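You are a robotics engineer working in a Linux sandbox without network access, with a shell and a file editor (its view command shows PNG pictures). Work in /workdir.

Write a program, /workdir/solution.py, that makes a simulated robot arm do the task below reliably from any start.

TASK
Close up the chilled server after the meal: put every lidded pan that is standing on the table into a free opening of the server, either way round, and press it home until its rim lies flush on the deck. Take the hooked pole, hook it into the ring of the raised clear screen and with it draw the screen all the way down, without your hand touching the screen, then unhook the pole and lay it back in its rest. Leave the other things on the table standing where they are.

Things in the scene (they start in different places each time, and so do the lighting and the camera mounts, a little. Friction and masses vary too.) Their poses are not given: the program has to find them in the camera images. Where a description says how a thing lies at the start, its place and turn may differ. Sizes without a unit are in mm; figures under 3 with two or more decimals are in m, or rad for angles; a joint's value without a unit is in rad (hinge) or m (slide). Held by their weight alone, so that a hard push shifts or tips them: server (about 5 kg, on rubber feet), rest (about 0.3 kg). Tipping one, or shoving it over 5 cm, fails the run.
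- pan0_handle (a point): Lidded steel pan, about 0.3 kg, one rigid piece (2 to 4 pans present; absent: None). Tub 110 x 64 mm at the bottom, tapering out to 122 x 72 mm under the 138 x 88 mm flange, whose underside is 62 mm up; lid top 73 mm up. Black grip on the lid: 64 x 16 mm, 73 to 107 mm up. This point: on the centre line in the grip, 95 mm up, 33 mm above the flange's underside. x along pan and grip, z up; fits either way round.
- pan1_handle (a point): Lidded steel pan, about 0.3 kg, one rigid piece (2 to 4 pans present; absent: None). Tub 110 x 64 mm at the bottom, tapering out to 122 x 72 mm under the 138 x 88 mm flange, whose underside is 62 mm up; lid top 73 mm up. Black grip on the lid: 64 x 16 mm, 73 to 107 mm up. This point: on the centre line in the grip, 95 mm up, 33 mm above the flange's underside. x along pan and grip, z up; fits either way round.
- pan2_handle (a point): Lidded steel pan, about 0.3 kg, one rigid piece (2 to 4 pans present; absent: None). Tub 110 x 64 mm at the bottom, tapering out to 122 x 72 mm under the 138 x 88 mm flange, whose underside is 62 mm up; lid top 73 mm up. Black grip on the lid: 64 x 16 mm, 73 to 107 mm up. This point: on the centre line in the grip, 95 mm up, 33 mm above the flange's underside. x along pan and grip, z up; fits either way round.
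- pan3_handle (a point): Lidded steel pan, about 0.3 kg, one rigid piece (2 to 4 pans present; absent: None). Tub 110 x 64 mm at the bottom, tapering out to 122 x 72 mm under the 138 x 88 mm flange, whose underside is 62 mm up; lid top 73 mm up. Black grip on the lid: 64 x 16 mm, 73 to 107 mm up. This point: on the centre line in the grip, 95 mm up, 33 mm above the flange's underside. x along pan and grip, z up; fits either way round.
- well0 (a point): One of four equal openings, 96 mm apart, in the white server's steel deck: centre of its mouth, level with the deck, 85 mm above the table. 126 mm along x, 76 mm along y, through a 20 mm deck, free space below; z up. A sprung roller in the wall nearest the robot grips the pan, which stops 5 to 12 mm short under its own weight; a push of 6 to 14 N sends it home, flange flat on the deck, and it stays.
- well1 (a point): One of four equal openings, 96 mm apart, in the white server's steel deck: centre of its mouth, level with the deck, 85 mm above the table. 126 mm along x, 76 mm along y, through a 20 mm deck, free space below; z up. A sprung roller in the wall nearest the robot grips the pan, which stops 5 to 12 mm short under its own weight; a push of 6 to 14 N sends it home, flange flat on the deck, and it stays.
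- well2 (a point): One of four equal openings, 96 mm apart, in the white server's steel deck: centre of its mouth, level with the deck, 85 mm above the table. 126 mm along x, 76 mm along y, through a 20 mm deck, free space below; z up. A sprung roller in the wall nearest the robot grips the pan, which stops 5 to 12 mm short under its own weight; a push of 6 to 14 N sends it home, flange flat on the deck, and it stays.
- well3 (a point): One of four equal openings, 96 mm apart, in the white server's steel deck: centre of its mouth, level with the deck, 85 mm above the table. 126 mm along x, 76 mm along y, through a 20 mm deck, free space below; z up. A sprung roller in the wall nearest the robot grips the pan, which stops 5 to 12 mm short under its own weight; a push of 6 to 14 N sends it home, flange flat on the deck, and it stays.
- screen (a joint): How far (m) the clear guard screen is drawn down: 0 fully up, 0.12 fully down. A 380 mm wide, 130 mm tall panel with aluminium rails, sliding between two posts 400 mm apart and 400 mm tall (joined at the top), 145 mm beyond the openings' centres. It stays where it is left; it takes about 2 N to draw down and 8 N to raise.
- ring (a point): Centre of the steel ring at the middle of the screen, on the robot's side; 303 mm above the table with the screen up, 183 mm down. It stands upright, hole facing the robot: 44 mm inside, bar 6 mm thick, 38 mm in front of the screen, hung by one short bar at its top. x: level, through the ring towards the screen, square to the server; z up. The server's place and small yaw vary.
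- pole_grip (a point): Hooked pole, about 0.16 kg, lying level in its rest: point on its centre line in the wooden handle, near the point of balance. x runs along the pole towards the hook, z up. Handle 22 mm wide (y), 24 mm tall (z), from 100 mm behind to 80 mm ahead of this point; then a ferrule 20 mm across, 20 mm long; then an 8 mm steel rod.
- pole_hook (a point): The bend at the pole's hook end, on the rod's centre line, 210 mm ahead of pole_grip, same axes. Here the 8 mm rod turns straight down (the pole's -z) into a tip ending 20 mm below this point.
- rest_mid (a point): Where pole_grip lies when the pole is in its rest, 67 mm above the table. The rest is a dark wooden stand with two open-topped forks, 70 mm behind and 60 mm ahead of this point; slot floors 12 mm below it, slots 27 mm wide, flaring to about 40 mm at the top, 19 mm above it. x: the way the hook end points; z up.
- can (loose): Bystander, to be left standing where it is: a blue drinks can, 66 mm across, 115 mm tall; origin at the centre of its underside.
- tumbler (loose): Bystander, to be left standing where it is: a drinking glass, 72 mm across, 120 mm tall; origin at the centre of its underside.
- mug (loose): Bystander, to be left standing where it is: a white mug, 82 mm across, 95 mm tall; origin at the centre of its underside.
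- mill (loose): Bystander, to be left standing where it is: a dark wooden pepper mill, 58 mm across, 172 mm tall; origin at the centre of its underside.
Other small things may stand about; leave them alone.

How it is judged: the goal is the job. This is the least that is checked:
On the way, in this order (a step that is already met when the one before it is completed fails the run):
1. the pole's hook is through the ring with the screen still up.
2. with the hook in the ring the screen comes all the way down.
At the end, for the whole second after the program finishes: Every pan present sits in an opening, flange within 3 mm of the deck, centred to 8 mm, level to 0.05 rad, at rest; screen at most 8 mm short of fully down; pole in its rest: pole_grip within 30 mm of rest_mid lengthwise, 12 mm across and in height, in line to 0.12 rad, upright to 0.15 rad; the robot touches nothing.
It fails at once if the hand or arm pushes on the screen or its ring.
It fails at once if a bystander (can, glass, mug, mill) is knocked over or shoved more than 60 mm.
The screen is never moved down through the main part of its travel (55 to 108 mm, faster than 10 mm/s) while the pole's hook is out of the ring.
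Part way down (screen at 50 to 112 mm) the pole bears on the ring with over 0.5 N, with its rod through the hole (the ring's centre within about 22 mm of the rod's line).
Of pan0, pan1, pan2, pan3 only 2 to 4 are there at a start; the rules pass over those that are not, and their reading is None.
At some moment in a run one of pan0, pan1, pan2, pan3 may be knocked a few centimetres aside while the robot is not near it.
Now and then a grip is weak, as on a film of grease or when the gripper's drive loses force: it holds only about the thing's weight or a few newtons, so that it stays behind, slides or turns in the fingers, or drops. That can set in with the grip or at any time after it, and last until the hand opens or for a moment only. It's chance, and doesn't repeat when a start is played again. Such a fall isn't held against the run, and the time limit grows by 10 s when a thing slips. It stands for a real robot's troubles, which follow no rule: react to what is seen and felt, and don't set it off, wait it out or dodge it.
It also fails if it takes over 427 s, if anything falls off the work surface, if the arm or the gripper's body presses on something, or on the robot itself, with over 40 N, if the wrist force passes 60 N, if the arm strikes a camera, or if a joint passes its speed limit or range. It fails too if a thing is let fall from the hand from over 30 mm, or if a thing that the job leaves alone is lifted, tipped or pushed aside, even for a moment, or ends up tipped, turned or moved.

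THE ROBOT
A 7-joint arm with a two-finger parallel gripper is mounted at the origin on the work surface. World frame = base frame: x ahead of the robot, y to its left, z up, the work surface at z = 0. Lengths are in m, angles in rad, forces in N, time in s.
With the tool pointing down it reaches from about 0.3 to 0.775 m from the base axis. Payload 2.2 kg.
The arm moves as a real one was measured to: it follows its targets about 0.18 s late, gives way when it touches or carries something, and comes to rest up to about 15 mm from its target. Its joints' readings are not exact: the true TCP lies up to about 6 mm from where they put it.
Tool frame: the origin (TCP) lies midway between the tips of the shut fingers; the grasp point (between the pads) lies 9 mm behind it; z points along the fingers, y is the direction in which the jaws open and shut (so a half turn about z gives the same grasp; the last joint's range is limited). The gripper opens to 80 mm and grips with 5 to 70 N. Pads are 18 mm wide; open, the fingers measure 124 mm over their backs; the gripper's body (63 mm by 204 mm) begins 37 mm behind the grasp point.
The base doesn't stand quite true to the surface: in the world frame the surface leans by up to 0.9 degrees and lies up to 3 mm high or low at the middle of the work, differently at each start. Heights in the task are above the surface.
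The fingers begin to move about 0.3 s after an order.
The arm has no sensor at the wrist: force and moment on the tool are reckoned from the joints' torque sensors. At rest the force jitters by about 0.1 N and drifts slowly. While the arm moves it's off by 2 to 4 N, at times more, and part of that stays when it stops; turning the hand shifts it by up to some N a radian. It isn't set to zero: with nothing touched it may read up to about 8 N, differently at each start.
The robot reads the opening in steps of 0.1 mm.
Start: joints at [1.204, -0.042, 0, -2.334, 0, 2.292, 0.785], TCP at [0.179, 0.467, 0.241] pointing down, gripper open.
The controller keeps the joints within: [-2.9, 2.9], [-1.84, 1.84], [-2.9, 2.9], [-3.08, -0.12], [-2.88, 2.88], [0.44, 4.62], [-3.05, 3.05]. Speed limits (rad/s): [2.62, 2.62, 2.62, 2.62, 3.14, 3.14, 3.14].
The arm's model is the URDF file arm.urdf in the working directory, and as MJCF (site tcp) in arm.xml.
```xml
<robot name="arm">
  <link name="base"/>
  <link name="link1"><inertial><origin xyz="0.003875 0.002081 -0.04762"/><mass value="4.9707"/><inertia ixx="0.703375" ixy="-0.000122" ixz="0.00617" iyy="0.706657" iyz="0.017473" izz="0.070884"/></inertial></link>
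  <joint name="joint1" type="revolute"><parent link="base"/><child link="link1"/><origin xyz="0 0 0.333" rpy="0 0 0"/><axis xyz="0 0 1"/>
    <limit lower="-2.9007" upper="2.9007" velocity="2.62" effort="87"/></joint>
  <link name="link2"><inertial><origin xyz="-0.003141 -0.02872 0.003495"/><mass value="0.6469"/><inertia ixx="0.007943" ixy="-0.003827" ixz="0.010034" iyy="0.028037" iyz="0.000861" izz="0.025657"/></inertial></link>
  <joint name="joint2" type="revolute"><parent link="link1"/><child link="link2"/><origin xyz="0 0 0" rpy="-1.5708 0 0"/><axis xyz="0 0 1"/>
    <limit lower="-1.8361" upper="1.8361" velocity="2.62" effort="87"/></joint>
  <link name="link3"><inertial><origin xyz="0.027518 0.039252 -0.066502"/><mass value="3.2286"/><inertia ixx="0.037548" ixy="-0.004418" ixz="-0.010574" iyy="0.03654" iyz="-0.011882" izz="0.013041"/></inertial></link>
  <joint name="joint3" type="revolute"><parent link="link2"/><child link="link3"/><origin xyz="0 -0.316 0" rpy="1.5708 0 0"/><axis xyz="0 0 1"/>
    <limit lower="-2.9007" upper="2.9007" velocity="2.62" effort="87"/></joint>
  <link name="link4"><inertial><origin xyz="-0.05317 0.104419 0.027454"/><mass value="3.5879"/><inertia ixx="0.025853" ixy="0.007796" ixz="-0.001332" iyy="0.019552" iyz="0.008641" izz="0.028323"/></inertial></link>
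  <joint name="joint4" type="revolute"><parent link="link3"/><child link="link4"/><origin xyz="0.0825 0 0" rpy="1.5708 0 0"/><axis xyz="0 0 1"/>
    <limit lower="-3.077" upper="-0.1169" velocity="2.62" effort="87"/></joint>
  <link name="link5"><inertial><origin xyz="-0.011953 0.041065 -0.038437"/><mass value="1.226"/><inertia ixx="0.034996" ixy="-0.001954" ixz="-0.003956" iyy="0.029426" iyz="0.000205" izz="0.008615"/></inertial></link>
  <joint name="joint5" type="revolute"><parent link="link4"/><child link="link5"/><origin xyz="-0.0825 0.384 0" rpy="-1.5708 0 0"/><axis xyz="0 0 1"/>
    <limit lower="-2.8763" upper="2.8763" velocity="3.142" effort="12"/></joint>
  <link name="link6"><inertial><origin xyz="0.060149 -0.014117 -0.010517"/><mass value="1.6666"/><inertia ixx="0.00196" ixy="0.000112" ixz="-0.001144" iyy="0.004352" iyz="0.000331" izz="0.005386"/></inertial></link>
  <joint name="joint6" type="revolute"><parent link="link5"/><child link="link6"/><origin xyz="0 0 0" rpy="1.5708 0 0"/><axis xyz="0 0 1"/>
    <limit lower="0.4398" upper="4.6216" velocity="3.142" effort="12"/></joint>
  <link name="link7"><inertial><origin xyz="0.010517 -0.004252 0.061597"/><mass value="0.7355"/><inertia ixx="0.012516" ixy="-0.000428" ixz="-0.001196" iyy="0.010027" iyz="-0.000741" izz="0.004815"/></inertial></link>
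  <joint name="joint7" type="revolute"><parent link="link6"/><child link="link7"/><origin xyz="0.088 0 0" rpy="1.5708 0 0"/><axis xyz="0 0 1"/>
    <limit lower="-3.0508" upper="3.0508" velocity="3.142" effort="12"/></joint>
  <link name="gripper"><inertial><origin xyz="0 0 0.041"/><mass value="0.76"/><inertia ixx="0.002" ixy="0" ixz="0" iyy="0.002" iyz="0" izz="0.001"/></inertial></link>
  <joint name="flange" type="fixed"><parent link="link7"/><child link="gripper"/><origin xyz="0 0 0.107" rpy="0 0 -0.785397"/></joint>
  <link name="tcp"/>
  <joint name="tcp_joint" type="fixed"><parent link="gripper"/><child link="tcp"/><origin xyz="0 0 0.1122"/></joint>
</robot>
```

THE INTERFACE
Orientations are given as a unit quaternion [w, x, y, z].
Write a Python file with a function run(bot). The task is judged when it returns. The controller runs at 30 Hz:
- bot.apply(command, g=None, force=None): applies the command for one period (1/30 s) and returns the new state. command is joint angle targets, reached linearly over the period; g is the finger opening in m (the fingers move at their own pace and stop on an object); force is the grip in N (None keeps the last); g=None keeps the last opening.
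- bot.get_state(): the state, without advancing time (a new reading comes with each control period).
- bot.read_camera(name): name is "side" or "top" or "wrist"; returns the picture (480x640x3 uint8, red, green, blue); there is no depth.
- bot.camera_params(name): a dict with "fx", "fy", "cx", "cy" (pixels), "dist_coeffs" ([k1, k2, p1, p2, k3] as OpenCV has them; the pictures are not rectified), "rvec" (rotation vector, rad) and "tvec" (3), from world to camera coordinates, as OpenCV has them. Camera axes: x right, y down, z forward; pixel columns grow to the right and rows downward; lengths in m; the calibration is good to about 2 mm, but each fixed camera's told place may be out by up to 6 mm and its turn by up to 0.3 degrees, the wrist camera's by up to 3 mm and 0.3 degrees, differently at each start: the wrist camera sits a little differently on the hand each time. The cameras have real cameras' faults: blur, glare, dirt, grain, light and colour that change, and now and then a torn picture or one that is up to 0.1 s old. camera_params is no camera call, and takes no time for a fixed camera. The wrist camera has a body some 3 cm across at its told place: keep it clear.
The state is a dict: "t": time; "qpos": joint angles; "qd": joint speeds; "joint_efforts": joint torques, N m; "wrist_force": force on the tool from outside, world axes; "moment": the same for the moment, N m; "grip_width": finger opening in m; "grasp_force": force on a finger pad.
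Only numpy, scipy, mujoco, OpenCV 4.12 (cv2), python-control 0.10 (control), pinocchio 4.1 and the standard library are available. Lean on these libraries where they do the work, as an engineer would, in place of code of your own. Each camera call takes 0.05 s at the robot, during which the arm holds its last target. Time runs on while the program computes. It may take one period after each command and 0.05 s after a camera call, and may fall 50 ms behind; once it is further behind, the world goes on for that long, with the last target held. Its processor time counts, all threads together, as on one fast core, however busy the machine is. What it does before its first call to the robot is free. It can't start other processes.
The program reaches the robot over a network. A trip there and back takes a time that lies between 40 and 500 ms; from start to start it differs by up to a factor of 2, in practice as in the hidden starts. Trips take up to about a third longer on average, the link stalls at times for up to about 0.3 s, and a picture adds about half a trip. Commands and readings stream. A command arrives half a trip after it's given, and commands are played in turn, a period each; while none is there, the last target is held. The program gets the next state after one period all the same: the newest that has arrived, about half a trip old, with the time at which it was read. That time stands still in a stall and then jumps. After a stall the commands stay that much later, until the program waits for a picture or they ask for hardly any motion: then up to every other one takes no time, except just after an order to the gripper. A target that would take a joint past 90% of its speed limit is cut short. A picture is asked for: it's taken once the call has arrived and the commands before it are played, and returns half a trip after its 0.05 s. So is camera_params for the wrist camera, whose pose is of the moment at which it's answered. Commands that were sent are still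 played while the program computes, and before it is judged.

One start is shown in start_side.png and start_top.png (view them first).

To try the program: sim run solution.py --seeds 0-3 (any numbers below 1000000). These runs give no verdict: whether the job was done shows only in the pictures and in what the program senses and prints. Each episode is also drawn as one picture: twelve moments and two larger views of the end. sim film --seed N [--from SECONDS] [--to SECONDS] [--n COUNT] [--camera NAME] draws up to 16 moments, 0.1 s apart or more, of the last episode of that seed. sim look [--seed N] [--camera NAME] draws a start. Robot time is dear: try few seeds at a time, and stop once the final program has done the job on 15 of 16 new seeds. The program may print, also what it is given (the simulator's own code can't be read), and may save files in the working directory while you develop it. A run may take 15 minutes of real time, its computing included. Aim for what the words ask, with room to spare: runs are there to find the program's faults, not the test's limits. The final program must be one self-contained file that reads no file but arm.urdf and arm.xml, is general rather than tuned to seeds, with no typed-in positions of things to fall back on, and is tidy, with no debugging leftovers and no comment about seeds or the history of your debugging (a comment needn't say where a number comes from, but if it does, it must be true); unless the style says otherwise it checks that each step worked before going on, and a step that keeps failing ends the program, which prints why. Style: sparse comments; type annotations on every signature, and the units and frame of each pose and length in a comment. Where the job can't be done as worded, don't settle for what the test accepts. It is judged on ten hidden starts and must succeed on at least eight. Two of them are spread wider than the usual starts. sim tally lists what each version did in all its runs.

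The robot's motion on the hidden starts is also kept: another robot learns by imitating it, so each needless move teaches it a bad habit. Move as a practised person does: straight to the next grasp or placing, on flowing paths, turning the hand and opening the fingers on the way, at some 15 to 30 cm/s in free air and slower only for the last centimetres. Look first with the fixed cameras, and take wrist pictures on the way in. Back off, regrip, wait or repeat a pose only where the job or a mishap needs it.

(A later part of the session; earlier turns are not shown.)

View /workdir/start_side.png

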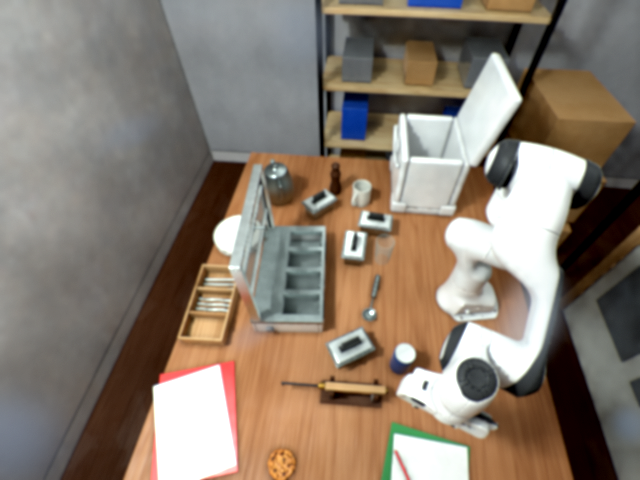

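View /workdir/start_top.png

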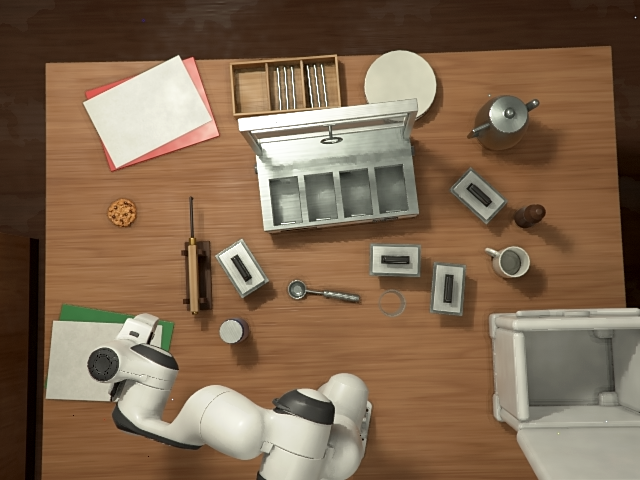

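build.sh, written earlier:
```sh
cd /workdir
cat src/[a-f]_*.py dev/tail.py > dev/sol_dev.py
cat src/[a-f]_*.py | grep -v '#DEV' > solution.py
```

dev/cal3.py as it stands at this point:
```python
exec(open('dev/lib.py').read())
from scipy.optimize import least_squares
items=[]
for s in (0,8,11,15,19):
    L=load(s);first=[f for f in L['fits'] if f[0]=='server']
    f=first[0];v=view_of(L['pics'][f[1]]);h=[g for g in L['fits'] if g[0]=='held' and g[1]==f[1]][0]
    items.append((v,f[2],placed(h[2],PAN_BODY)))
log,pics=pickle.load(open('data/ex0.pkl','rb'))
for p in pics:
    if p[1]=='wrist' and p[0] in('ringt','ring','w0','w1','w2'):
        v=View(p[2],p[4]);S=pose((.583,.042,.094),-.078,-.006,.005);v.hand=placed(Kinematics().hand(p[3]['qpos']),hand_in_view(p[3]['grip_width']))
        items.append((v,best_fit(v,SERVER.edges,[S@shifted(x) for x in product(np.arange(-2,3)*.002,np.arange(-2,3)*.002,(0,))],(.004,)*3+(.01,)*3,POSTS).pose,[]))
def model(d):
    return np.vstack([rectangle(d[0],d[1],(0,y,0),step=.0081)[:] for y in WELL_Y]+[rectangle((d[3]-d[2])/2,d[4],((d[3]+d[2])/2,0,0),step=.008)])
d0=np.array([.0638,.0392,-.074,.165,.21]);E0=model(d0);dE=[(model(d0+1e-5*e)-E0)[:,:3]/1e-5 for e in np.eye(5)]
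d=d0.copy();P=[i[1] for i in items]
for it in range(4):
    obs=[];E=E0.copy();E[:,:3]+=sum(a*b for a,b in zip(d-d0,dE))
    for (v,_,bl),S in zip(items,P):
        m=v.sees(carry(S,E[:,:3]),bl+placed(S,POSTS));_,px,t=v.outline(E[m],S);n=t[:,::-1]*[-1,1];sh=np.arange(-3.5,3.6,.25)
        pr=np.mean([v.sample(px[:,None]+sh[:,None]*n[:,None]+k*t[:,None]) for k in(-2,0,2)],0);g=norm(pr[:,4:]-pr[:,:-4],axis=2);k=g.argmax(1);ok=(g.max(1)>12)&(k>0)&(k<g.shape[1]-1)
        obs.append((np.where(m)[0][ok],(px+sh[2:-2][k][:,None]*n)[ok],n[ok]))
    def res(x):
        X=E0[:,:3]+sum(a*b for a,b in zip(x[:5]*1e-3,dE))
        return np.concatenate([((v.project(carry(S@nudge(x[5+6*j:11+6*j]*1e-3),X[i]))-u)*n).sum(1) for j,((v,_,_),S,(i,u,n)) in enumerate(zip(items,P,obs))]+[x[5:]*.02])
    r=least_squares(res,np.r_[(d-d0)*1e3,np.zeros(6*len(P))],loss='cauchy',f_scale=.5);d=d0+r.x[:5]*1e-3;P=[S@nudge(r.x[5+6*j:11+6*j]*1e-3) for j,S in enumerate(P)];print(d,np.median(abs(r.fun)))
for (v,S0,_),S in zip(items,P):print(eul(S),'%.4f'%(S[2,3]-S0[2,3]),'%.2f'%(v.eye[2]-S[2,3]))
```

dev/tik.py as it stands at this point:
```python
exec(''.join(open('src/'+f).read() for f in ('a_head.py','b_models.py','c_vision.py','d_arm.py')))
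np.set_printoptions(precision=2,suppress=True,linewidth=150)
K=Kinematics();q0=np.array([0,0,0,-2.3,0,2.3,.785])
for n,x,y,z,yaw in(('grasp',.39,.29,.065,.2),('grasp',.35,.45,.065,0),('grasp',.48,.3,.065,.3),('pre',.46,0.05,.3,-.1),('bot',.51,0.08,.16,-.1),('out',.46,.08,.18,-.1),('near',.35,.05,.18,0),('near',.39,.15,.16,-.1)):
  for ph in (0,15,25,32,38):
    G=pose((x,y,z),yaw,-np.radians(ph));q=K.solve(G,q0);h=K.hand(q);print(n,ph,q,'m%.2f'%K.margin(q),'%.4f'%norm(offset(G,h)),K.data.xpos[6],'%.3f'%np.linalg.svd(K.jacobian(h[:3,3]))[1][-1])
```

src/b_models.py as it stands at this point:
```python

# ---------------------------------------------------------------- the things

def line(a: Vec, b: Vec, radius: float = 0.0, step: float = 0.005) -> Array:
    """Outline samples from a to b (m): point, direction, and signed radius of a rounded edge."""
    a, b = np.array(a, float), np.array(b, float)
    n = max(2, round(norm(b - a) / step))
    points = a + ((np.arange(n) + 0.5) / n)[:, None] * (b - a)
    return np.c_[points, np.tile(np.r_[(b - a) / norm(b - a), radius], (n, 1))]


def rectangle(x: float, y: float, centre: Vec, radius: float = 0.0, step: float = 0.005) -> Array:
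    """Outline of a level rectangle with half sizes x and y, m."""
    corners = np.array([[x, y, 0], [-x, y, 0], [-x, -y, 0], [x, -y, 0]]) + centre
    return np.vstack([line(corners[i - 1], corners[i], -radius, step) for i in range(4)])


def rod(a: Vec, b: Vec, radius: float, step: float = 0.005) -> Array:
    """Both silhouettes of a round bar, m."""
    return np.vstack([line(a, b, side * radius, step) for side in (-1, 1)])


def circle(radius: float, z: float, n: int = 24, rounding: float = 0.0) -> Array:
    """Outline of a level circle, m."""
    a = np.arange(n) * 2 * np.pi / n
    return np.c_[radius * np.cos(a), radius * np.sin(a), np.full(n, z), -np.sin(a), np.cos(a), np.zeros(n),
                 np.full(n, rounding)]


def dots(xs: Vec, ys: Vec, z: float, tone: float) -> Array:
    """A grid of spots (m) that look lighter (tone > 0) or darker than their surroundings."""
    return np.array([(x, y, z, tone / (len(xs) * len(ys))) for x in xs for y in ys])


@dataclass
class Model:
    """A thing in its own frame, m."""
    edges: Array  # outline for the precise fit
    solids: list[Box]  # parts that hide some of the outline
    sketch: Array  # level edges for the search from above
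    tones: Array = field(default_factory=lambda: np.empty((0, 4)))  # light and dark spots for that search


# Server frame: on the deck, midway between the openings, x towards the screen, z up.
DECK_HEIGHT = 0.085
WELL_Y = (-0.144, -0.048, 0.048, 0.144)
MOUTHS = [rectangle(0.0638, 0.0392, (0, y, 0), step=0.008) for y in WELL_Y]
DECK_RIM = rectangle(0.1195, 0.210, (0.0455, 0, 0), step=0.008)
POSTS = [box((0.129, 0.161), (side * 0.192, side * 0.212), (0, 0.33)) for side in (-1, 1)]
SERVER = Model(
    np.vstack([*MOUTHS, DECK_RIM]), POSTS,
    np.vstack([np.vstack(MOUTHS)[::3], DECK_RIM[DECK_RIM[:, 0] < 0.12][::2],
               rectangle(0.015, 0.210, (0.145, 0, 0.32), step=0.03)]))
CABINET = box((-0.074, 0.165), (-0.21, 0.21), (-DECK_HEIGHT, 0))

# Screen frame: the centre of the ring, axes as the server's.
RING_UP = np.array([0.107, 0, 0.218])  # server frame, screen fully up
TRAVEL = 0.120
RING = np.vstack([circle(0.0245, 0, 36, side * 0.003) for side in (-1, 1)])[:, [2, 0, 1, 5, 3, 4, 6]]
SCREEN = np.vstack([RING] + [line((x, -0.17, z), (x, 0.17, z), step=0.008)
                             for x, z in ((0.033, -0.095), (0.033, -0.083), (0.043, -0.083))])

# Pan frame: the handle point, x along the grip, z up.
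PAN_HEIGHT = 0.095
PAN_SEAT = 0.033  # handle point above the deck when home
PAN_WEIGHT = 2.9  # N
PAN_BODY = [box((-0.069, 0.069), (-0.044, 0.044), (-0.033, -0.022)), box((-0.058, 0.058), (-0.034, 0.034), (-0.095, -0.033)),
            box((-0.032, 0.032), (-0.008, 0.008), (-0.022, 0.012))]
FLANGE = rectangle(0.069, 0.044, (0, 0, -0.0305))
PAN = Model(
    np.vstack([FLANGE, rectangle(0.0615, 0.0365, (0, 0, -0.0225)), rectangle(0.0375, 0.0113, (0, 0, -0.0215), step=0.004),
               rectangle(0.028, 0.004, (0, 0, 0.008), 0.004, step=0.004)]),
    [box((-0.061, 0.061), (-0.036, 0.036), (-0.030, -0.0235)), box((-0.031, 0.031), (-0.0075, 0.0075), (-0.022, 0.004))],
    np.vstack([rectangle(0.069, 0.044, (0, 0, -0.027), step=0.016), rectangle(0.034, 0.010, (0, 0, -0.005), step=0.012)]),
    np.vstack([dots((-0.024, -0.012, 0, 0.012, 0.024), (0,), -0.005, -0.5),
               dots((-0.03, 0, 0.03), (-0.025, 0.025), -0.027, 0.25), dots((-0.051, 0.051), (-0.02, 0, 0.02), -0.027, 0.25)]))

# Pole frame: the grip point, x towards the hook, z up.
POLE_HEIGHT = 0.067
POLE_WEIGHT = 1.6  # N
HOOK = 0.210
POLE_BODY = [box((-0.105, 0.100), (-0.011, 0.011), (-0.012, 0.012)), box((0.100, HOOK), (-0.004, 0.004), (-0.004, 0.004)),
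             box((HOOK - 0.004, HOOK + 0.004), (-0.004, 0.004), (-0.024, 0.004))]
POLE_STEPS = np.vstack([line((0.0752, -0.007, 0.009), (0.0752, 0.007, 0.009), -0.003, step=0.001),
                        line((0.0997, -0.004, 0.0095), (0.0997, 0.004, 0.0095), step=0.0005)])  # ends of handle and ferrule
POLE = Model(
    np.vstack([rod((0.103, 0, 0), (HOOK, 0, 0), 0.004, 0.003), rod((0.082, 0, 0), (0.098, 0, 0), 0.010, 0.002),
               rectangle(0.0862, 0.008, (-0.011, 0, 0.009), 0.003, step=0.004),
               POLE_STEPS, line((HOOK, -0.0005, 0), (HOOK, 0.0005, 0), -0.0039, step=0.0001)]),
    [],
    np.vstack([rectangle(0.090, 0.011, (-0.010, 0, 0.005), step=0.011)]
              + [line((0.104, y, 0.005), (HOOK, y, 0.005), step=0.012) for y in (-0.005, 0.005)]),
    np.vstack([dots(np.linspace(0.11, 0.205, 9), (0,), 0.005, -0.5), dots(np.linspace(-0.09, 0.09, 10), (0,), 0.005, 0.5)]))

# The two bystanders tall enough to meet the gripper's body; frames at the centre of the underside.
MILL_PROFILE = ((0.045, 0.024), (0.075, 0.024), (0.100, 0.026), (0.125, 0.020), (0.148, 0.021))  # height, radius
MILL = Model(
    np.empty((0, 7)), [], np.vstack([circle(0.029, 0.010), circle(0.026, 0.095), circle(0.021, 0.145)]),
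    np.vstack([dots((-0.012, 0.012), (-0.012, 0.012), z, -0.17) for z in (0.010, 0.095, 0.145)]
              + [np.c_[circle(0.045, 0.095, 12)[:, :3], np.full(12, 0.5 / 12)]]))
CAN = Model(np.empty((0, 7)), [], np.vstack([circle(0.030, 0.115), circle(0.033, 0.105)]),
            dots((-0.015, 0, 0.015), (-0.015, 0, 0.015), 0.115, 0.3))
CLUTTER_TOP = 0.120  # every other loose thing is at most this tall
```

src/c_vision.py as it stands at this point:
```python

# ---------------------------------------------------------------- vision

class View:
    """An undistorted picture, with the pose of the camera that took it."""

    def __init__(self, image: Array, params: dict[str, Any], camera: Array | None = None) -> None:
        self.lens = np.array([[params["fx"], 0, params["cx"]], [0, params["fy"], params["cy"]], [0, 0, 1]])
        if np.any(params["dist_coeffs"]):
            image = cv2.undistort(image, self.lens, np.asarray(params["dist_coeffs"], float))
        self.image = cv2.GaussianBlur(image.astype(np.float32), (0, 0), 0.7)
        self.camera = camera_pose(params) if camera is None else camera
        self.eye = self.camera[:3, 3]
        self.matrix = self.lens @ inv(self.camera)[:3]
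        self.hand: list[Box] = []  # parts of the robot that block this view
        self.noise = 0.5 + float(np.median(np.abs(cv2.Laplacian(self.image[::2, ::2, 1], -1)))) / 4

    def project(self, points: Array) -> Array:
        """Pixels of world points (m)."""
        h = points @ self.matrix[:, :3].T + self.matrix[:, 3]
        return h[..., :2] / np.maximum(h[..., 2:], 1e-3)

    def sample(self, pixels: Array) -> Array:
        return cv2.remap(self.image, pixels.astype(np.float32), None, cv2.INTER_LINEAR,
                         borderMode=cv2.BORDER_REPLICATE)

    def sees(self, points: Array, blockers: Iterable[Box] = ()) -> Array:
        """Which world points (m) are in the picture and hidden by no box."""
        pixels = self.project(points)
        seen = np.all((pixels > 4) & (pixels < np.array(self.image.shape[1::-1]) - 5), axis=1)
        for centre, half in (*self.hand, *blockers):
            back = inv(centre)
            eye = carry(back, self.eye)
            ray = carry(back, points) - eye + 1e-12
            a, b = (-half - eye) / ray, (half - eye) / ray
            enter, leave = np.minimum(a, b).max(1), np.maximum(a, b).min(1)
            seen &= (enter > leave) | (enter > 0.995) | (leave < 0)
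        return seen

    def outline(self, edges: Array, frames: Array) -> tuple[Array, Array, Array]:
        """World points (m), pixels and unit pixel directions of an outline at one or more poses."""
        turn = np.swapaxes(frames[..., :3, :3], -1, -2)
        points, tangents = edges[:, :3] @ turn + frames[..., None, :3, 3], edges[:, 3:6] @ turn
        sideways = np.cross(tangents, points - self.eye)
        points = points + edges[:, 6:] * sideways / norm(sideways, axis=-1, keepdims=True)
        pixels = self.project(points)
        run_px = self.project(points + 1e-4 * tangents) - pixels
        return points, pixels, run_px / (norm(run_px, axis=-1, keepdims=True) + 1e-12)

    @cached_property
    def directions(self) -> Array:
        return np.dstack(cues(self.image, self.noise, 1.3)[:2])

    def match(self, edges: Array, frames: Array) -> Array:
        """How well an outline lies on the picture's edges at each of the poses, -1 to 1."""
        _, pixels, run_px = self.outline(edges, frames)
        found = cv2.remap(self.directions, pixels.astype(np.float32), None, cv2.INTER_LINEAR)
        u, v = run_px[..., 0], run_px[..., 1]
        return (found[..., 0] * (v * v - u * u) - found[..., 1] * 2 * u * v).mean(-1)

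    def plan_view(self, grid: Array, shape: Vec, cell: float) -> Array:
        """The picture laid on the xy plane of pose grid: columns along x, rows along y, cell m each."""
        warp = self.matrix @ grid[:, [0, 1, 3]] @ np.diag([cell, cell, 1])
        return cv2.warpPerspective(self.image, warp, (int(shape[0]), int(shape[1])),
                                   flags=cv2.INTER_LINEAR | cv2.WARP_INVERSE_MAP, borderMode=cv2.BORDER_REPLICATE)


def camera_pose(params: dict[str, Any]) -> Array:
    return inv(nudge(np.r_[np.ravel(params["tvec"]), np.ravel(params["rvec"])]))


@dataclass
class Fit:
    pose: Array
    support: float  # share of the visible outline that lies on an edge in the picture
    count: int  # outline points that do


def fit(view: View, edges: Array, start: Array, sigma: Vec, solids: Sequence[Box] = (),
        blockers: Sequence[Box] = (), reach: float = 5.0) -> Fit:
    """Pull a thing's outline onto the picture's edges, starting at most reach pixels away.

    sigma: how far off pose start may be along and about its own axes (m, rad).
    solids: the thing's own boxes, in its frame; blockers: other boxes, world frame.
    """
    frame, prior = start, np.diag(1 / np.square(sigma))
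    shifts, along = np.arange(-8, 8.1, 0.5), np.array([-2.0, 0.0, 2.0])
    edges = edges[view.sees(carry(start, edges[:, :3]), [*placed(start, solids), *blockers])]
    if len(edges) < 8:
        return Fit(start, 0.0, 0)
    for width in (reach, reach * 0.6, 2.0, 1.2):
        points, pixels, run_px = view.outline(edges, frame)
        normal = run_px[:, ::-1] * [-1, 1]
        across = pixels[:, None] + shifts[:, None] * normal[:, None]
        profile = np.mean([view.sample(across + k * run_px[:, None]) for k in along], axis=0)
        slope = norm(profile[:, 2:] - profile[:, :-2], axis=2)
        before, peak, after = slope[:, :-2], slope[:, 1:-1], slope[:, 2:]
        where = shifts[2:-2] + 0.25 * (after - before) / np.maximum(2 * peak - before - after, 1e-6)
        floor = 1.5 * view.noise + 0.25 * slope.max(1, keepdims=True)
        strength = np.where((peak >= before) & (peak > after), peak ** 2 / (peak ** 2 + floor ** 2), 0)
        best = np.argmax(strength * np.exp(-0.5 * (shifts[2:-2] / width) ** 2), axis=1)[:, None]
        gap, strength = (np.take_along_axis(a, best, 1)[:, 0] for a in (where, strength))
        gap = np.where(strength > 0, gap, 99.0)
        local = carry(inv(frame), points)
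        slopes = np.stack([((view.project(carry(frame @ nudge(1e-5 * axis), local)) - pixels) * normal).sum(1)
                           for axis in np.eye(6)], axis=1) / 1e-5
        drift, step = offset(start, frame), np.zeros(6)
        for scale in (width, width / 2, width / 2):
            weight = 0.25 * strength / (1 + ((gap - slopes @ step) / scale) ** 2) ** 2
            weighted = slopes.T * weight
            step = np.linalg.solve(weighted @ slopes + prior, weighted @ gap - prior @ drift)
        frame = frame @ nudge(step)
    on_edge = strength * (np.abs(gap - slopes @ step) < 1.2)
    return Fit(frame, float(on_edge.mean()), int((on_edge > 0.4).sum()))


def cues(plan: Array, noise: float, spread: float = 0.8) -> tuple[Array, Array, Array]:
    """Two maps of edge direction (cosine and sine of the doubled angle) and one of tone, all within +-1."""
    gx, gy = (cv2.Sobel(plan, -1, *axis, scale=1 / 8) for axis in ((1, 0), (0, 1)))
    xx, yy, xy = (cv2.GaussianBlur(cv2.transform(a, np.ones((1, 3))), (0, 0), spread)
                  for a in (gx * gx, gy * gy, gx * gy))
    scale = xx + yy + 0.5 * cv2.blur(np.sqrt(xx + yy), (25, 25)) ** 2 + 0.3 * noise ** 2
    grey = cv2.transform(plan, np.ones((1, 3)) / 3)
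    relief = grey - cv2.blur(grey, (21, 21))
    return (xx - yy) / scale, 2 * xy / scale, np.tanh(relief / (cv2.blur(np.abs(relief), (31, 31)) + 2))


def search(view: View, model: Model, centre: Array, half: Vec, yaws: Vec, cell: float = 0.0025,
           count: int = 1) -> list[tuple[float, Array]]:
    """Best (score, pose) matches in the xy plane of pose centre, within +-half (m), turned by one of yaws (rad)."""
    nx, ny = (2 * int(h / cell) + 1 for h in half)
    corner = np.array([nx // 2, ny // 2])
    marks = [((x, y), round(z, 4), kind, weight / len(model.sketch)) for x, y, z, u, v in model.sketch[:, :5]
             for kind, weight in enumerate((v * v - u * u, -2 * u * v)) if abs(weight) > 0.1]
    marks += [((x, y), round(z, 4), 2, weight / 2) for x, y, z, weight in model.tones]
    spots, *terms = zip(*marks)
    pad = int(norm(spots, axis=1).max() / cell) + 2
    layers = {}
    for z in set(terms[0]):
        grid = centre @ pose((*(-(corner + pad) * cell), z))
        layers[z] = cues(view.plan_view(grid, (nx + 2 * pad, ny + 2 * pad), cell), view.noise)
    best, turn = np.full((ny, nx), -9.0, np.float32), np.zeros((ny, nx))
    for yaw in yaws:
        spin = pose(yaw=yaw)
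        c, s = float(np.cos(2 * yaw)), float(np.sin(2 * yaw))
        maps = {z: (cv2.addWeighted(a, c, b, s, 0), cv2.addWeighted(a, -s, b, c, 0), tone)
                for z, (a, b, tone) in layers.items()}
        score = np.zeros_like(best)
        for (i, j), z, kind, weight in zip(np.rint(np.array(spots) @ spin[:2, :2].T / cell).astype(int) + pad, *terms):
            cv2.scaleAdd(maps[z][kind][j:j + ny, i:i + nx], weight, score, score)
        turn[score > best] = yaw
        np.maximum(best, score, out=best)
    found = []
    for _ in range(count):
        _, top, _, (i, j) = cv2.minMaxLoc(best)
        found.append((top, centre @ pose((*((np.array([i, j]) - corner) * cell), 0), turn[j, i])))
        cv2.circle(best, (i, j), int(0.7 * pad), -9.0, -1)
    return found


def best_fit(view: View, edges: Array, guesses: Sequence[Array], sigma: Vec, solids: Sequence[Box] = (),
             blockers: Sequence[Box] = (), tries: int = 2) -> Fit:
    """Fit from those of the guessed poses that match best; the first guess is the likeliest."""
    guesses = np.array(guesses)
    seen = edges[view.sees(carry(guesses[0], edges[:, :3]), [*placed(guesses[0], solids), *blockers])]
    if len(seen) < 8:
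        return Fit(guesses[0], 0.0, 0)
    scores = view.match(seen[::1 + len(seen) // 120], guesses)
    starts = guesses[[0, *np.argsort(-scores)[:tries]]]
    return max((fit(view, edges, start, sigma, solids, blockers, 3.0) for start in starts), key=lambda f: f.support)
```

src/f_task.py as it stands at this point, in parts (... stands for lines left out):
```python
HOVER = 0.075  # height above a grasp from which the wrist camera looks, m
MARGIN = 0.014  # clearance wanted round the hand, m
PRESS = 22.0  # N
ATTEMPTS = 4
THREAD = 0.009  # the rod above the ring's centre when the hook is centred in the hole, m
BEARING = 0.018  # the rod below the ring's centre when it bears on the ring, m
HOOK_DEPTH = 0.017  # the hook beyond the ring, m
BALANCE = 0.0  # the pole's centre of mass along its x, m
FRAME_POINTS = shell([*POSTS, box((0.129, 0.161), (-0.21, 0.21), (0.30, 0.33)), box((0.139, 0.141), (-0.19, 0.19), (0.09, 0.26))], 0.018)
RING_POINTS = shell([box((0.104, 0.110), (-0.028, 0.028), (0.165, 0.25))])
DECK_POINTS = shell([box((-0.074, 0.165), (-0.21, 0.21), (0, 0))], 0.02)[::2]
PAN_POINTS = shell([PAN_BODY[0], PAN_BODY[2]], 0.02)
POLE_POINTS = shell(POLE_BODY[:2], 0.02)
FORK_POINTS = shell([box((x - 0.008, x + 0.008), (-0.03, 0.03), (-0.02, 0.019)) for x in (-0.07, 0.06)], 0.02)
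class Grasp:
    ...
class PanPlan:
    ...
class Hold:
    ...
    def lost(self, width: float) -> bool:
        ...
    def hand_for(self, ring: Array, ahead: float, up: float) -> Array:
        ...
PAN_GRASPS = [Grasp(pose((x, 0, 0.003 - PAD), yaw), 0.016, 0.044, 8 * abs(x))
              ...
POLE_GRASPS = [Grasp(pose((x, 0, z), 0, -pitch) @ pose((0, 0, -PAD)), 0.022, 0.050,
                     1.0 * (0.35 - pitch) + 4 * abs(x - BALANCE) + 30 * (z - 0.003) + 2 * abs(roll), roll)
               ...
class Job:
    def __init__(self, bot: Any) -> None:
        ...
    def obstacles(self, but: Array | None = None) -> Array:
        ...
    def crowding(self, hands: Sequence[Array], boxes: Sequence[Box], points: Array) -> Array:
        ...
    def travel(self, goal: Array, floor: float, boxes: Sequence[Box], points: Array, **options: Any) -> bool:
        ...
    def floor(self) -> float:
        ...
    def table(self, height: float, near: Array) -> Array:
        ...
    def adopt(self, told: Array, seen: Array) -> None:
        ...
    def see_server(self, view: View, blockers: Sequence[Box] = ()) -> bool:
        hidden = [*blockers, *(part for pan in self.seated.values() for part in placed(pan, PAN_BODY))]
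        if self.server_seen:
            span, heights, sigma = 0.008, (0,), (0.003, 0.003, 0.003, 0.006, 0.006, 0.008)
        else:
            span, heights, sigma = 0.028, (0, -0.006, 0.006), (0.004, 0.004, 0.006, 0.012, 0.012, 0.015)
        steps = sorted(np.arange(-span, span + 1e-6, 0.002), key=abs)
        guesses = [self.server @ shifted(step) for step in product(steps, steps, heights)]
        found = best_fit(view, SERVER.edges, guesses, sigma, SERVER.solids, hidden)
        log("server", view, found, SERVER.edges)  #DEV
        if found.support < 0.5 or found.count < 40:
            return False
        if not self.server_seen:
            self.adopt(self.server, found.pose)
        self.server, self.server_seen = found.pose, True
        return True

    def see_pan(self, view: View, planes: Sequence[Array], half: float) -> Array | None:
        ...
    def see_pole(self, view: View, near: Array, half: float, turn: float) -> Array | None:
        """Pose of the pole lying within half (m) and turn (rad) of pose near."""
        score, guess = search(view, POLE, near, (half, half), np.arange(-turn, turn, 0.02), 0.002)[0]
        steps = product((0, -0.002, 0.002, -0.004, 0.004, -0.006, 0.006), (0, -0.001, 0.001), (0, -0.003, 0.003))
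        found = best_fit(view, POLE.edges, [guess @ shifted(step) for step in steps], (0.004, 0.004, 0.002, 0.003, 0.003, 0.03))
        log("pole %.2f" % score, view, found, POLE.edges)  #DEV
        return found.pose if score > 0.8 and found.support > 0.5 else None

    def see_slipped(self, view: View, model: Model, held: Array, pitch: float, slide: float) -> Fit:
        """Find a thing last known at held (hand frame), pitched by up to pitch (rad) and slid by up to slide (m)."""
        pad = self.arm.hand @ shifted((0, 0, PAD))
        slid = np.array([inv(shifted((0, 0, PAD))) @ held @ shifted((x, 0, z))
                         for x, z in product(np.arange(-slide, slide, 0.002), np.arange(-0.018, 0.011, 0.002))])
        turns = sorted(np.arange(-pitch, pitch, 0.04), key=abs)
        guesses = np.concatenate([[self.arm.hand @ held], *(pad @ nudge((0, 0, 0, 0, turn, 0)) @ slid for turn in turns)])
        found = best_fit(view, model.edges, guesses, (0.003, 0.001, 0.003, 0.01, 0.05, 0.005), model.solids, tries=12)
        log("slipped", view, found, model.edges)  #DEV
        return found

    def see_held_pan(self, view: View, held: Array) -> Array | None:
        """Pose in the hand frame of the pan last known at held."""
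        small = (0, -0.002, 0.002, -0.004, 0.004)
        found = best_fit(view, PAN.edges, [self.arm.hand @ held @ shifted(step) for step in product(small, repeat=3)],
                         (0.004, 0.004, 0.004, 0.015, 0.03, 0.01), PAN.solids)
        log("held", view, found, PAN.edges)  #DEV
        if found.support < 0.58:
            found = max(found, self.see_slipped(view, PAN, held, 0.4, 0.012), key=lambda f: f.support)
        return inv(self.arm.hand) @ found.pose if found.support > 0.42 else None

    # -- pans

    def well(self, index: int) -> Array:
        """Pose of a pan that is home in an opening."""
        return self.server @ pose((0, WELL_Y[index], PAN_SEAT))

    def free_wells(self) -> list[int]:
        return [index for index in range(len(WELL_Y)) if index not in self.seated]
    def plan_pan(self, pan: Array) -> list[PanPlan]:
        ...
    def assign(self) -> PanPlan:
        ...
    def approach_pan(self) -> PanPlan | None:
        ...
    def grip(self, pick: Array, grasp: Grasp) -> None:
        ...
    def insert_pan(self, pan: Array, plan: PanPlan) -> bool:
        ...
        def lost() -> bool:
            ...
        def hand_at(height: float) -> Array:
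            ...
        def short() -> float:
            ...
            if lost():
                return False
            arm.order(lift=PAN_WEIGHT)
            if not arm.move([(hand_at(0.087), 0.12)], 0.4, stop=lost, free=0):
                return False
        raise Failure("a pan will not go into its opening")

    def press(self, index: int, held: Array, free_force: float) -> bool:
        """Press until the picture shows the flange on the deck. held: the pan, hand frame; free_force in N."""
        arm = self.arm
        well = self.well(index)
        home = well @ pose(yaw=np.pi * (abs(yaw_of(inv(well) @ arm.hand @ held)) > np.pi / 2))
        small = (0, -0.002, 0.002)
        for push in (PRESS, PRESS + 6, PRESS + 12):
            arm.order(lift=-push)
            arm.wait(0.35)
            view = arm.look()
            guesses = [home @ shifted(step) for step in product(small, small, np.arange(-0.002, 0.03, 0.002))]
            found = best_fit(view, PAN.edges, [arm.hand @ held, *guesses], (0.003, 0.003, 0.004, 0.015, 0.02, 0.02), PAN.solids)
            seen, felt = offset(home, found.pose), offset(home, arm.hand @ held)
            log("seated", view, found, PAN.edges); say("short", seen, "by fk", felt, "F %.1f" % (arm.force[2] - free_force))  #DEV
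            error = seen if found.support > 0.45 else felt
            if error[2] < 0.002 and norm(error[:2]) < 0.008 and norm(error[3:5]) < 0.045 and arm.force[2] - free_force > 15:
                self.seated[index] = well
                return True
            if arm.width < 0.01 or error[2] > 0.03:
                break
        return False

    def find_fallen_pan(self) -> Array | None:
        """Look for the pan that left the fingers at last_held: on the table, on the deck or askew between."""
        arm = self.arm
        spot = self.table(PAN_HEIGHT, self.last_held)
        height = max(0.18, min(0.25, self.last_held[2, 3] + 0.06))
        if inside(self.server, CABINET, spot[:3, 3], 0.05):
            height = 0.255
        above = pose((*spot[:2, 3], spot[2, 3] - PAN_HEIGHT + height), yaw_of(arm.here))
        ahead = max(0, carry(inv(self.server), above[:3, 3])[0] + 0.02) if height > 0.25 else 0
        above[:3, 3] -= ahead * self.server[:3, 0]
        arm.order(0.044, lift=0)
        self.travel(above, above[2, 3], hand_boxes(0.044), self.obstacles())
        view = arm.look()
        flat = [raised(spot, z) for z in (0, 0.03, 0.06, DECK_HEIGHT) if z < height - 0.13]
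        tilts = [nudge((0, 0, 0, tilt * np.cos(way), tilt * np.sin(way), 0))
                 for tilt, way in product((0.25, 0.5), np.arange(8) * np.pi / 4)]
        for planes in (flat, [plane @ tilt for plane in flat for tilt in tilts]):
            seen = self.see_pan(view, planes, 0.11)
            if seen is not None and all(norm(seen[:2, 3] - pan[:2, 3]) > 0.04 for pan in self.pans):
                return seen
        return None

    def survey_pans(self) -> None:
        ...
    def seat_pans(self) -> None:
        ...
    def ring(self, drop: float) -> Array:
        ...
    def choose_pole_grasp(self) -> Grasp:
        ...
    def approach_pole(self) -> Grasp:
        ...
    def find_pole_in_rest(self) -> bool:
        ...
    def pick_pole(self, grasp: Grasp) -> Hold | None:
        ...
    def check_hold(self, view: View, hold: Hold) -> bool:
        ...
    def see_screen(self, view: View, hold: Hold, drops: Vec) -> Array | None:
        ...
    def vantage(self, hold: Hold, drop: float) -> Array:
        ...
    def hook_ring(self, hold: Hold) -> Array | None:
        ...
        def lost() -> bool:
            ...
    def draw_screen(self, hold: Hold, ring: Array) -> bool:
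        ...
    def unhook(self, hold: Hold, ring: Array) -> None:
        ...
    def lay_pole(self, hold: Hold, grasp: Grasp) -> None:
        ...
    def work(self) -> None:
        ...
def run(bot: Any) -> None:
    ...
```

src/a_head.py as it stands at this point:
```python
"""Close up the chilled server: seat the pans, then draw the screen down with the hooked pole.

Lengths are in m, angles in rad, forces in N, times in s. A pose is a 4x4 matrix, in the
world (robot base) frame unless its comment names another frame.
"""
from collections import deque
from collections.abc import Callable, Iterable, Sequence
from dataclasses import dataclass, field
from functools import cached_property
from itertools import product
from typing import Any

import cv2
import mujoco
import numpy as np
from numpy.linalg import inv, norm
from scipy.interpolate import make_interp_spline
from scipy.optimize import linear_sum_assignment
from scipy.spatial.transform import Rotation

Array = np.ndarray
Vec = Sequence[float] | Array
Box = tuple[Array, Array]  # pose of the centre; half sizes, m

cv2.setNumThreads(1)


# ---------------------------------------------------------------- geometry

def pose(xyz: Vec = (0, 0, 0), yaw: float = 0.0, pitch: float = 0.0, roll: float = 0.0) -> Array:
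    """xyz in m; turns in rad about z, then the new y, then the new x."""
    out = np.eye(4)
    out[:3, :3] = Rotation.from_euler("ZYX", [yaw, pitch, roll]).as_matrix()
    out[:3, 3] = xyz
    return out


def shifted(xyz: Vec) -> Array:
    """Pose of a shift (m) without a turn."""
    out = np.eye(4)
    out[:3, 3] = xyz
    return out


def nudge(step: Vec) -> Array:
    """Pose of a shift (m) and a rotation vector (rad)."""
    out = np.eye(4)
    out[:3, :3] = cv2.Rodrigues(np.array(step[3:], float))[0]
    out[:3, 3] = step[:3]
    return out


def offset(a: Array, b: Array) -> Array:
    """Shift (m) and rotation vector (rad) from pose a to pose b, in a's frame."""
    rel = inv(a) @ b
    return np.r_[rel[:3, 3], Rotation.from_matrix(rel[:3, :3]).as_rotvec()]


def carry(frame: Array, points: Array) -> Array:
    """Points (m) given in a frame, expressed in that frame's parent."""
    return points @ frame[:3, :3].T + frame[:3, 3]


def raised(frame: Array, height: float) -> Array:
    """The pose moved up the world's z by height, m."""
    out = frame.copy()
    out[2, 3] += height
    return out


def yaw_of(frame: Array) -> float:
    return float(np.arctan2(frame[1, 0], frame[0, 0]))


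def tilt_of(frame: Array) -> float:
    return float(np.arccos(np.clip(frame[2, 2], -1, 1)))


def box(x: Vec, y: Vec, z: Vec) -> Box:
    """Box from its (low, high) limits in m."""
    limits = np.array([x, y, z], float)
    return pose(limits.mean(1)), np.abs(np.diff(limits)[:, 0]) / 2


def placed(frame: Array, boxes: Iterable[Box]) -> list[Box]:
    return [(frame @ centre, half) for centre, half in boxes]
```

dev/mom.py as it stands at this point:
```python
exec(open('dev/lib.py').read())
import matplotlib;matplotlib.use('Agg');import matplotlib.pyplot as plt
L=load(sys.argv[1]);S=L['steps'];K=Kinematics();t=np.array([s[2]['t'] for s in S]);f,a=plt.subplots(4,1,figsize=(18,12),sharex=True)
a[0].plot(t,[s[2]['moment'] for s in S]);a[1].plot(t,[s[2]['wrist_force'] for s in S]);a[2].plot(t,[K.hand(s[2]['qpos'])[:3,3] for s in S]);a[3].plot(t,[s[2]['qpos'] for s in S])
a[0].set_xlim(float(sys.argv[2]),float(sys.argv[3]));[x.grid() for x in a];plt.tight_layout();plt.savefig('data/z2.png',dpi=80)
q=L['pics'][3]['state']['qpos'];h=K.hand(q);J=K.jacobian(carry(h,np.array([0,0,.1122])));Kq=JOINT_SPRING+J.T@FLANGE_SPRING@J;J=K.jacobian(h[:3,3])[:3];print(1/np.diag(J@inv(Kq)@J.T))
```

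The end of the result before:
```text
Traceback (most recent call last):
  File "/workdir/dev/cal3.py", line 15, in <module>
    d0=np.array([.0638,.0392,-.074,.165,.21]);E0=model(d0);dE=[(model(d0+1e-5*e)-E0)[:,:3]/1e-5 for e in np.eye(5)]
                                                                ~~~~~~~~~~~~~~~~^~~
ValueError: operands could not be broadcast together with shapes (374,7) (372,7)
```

```bash
cd /workdir; sed -i 's/step=.008)\])/step=.00813)])/' dev/cal3.py; python dev/cal3.py
```

```text
[ 0.0639  0.0392 -0.0744  0.1641  0.2107] 0.28163551571986545
[ 0.064   0.0392 -0.0745  0.164   0.2107] 0.26601108407462765
[ 0.0639  0.0392 -0.0744  0.164   0.2107] 0.2608039581590714
[ 0.064   0.0392 -0.0745  0.164   0.2107] 0.2601294691669119
[ 0.5821  0.0403  0.0928 -0.0787 -0.0124  0.0062] -0.0006 0.20
[ 0.6038  0.0367  0.087   0.069  -0.0035 -0.0116] -0.0005 0.21
[ 0.5927 -0.0582  0.0869 -0.0763 -0.0351 -0.0177] -0.0004 0.20
[ 0.6132  0.0583  0.0896 -0.0762 -0.0102  0.0196] -0.0003 0.20
[ 0.5233  0.154   0.0906 -0.0735 -0.0358  0.0074] -0.0002 0.20
[ 0.5823  0.0406  0.0927 -0.0786 -0.0111  0.0064] 0.0002 0.21
[ 0.5858  0.0429  0.093  -0.0806 -0.0107  0.007 ] -0.0005 0.21
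[ 0.5863  0.0414  0.0939 -0.0788 -0.0147 -0.0035] -0.0006 0.21
[ 0.5845  0.0424  0.0942 -0.0781 -0.0128  0.0058] -0.0006 0.30
[ 0.5818  0.0448  0.0934 -0.0733 -0.015   0.0047] -0.0008 0.32
```

```bash
cd /workdir; cat > dev/rep.py <<'E'
def rep(f,a,b):
    s=open('src/'+f).read();assert a in s,a;open('src/'+f,'w').write(s.replace(a,b))
def between(f,a,b,new):
    s=open('src/'+f).read();i=s.index(a);j=s.index(b,i);open('src/'+f,'w').write(s[:i]+new+s[j:])
E
python - <<'E'
exec(open('dev/rep.py').read())
B='b_models.py';C='c_vision.py';F='f_task.py'
rep(B,'''"""Outline samples from a to b (m): point, direction, and signed radius of a rounded edge."""''','''"""Outline samples from a to b (m). Columns: point, direction, signed radius of a rounded edge, dark to the left."""''')
rep(B,"norm(b - a), radius], (n, 1))]","norm(b - a), radius, 0], (n, 1))]")
rep(B,"np.full(n, rounding)]","np.full(n, rounding), np.zeros(n)]")
rep(B,"[2, 0, 1, 5, 3, 4, 6]","[2, 0, 1, 5, 3, 4, 6, 7]")
rep(B,"np.empty((0, 7))","np.empty((0, 8))")
rep(B,"0.0638, 0.0392","0.064, 0.0392");rep(B,"rectangle(0.1195, 0.210, (0.0455, 0, 0)","rectangle(0.1193, 0.2107, (0.0448, 0, 0)")
between(B,"FLANGE = ","    np.vstack([rectangle(0.069, 0.044, (0, 0, -0.027)",'''BLACK_PLATE = rectangle(0.0375, 0.0113, (0, 0, -0.0222), step=0.003) + np.eye(8)[7]
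PAN = Model(
    np.vstack([rectangle(0.069, 0.044, (0, 0, -0.0313)), rectangle(0.0615, 0.0365, (0, 0, -0.0233)), BLACK_PLATE,
               rectangle(0.028, 0.004, (0, 0, 0.008), 0.004, step=0.006)]),
    [box((-0.061, 0.061), (-0.036, 0.036), (-0.031, -0.0243)), box((-0.031, 0.031), (-0.0075, 0.0075), (-0.022, 0.004))],
''')
rep(C,"edges[:, 6:] *","edges[:, 6:7] *")
between(C,"    def match(","    def plan_view",'''    def match(self, edges: Array, frames: Array) -> Array:
        """How well an outline lies on the picture's edges at each of the poses; higher is better."""
        _, pixels, run_px = self.outline(edges, frames)
        found = cv2.remap(self.directions, pixels.astype(np.float32), None, cv2.INTER_LINEAR)
        u, v = run_px[..., 0], run_px[..., 1]
        scores = found[..., 0] * (v * v - u * u) - found[..., 1] * 2 * u * v
        dark = edges[:, 7] > 0
        if dark.any():
            outer, inner = (self.sample(pixels[:, dark] + side * run_px[:, dark, ::-1] * [-1, 1]).mean(-1) + 8 for side in (2, -2))
            scores[:, dark] = 3 * np.tanh(np.log(outer / inner))
        return scores.mean(-1)

''')
rep(C,'''        slope = norm(profile[:, 2:] - profile[:, :-2], axis=2)
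''','''        rise = profile[:, 3:] - profile[:, :-3]
        slope = np.where(edges[:, 7:] > 0, np.maximum(rise.mean(2), 0) * np.sqrt(3), norm(rise, axis=2))
''')
rep(C,"    shifts, along = np.arange(-8, 8.1, 0.5), np.array([-2.0, 0.0, 2.0])","    shifts, along = np.arange(-8.25, 8.3, 0.5), np.array([-2.0, 0.0, 2.0])\n    middles = shifts[2:-3] + 0.25")
rep(C,"where = shifts[2:-2] +","where = middles +");rep(C,"(shifts[2:-2] / width)","(middles / width)")
rep(C,"floor = 1.5 * view.noise + 0.25 *","floor = 2 * view.noise + 0.3 *")
rep(C,"weight = 0.25 * strength /","weight = 0.25 * (1 + 2 * edges[:, 7]) * strength /")
rep(C,'''    return Fit(frame, float(on_edge.mean()), int((on_edge > 0.4).sum()))''','''    return Fit(frame, float(np.average(on_edge, weights=1 + 2 * edges[:, 7])), int((on_edge > 0.4).sum()))''')
between(F,"    def see_held_pan","    # -- pans",'''    def see_held_pan(self, view: View, held: Array) -> Array | None:
        """Pose in the hand frame of the pan last known at held."""
        hand = self.arm.hand
        guesses = [hand @ shifted(step) @ held for step in product(spread(0.003, 0.001), spread(0.004, 0.001), spread(0.003, 0.0015))]
        sigma = np.abs(held[:3, :3].T) @ np.array([(0.002, 0.002, 0.0015), (0.005, 0.015, 0.008)]).T
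        found = best_fit(view, PAN.edges, guesses, sigma.T.ravel(), PAN.solids)
        log("held", view, found, PAN.edges)  #DEV
        if found.support < 0.56:
            slipped = self.see_slipped(view, PAN, inv(hand) @ found.pose, 0.4, 0.012)
            found = slipped if slipped.support > found.support + 0.08 else found
        return inv(hand) @ found.pose if found.support > 0.4 else None

''')
between(F,"    def see_slipped","    def see_held_pan",'''    def see_slipped(self, view: View, model: Model, held: Array, pitch: float, slide: float) -> Fit:
        """Find a thing last known at held (hand frame), pitched by up to pitch (rad) and slid by up to slide (m)."""
        pad = self.arm.hand @ shifted((0, 0, PAD))
        slid = np.array([shifted((x, 0, z - PAD)) @ held for x, z in product(spread(slide, 0.002), np.arange(-0.018, 0.015, 0.002))])
        guesses = np.concatenate([[self.arm.hand @ held], *(pad @ nudge((0, 0, 0, 0, turn, 0)) @ slid for turn in spread(pitch, 0.04))])
        sigma = np.abs(held[:3, :3].T) @ np.array([(0.003, 0.001, 0.003), (0.005, 0.05, 0.005)]).T
        found = best_fit(view, model.edges, guesses, sigma.T.ravel(), model.solids, tries=12)
        log("slipped", view, found, model.edges)  #DEV
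        return found

''')
rep('a_head.py','def yaw_of','''def spread(reach: float, step: float) -> list[float]:
    """Multiples of step within +-reach, nearest to zero first."""
    count = round(reach / step)
    return sorted((step * i for i in range(-count, count + 1)), key=abs)


def yaw_of''')
rep(F,"steps = sorted(np.arange(-span, span + 1e-6, 0.002), key=abs)","steps = spread(span, 0.002)")
between(F,"    def press(","    def find_fallen_pan",'''    def press(self, index: int, held: Array, free_force: float) -> bool:
        """Press until the pan bears the push with its flange on the deck. held: the pan, hand frame; free_force in N."""
        arm = self.arm
        for push in (PRESS, PRESS + 7, PRESS + 14):
            arm.order(lift=-push)
            arm.wait(0.35)
            seen = self.see_held_pan(arm.look(), held) if arm.width > 0.01 else None
            pan = inv(self.well(index)) @ arm.hand @ (held if seen is None else seen)
            say("short", pan[:3, 3], tilt_of(pan), "by fk", (inv(self.well(index)) @ arm.hand @ held)[:3, 3], "F %.1f" % (arm.force[2] - free_force))  #DEV
            if pan[2, 3] > 0.025 or arm.width < 0.01:
                break
            if pan[2, 3] < 0.003 and norm(pan[:2, 3]) < 0.008 and tilt_of(pan) < 0.05 and arm.force[2] - free_force > 18:
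                self.seated[index] = self.well(index)
                return True
        return False

''')
E
sh build.sh
cat > dev/theld.py <<'E'
exec(open('dev/lib.py').read())
class A:pass
J=Job.__new__(Job);J.arm=A()
import builtins
for s in sys.argv[1:]:
    L=load(s)
    for f in L['fits']:
        if f[0] in('held','seated') and L['pics'][f[1]]['width']<.02 or f[0] in('held','seated') and L['pics'][f[1]]['width']>.06:
            p=L['pics'][f[1]];J.arm.hand=p['hand'];old=inv(p['hand'])@f[2];yaw=round(yaw_of(old)/(np.pi/2))*np.pi/2
            prior=pose((round(old[0,3]/.012)*.012,0,.005),yaw);v=view_of(p);sup=[]
            bf=best_fit
            def best_fit(*a,**k):r=bf(*a,**k);sup.append(round(r.support,2));return r
            t=time.process_time();h=J.see_held_pan(v,prior);t=time.process_time()-t;best_fit=bf
            print(s,f[1],f[0],sup,'%.2f'%f[3],None if h is None else offset(pose(yaw=yaw),h),'%.2f'%t)
E
python dev/theld.py 0 8 11 15 19
```

```text
0 3 held [0.76] 0.75 [ 0.001  -0.0005  0.0065  0.0005 -0.0014  0.0008] 0.03
0 4 seated [0.66] 0.63 [-0.0002 -0.0008  0.0047 -0.0001  0.0031  0.0018] 0.03
0 6 held [0.75] 0.68 [ 0.0008  0.0007  0.0056 -0.0007  0.0029  0.0017] 0.03
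0 7 seated [0.71] 0.66 [ 0.0002  0.0007  0.006  -0.0001  0.008   0.0005] 0.03
8 3 held [0.68] 0.67 [-0.0004  0.0016  0.0069 -0.0007 -0.0071  0.0018] 0.03
8 4 seated [0.67] 0.66 [-0.0006  0.0017  0.0077 -0.0005  0.003  -0.002 ] 0.03
8 6 held [0.71] 0.66 [ 0.001   0.0015  0.0056 -0.0005  0.0033  0.0001] 0.03
8 7 seated [0.71] 0.65 [ 0.0007  0.0015  0.005  -0.0006 -0.0005  0.0004] 0.03
11 3 held [0.38, 0.49] 0.48 [ 0.0018  0.0011  0.0069 -0.0677  0.0006  0.0001] 0.21
11 4 seated [0.4, 0.47] 0.49 None 0.17
11 6 held [0.73] 0.67 [-0.0116 -0.0002  0.0052 -0.0012 -0.0074 -0.001 ] 0.03
11 7 seated [0.55, 0.65] 0.58 [-0.0081 -0.0004  0.0105 -0.0006  0.1239 -0.0013] 0.13
15 3 held [0.73] 0.67 [ 0.0014  0.0032  0.0077 -0.0004  0.0001  0.0012] 0.03
15 4 seated [0.51, 0.7] 0.63 [ 0.0025  0.0034  0.0102 -0.0004  0.0438  0.0018] 0.15
15 6 held [0.75] 0.59 [ 0.0007  0.0032  0.0047  0.0001 -0.001  -0.0002] 0.03
15 7 seated [0.65] 0.68 [ 0.0008  0.0034  0.0059  0.001  -0.0009  0.0037] 0.03
19 4 held [0.51, 0.52] 0.57 [ 0.0006  0.0018  0.0045  0.0003  0.001  -0.0015] 0.15
19 5 seated [0.51, 0.5] 0.48 [ 0.0002  0.0019  0.0039  0.0007  0.0081 -0.0013] 0.14
19 7 held [0.6] 0.56 [-0.0001  0.0018  0.0053 -0.0256  0.0001 -0.0017] 0.03
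19 8 seated [0.53, 0.66] 0.54 [-0.0003  0.0032  0.0061 -0.057   0.0004  0.0012] 0.17
19 9 seated [0.54, 0.67] 0.53 [-0.0003  0.0032  0.0062 -0.0574  0.0002 -0.0007] 0.17
19 10 seated [0.54, 0.67] 0.55 [-0.0002  0.0032  0.0059 -0.0622 -0.0001 -0.001 ] 0.17
19 11 held [0.63] 0.52 [-0.0024  0.0035  0.0086 -0.0119 -0.0002 -0.002 ] 0.03
19 12 seated [0.54, 0.65] 0.54 [-0.0004  0.0032  0.0063 -0.0565  0.001   0.0018] 0.16
19 13 seated [0.58] 0.53 [-0.0027  0.0036  0.0084 -0.0232  0.0006  0.002 ] 0.03
19 14 seated [0.6] 0.55 [-0.0027  0.0036  0.0084 -0.0241  0.0006  0.002 ] 0.03
19 15 held [0.58] 0.54 [-0.001   0.0032  0.0078 -0.0217 -0.0007 -0.0001] 0.03
19 16 seated [0.54, 0.65] 0.55 [-0.0004  0.0032  0.0065 -0.0565  0.0012  0.0024] 0.16
19 17 seated [0.52, 0.66] 0.53 [-0.0003  0.0032  0.0064 -0.0563  0.0009  0.0017] 0.15
```

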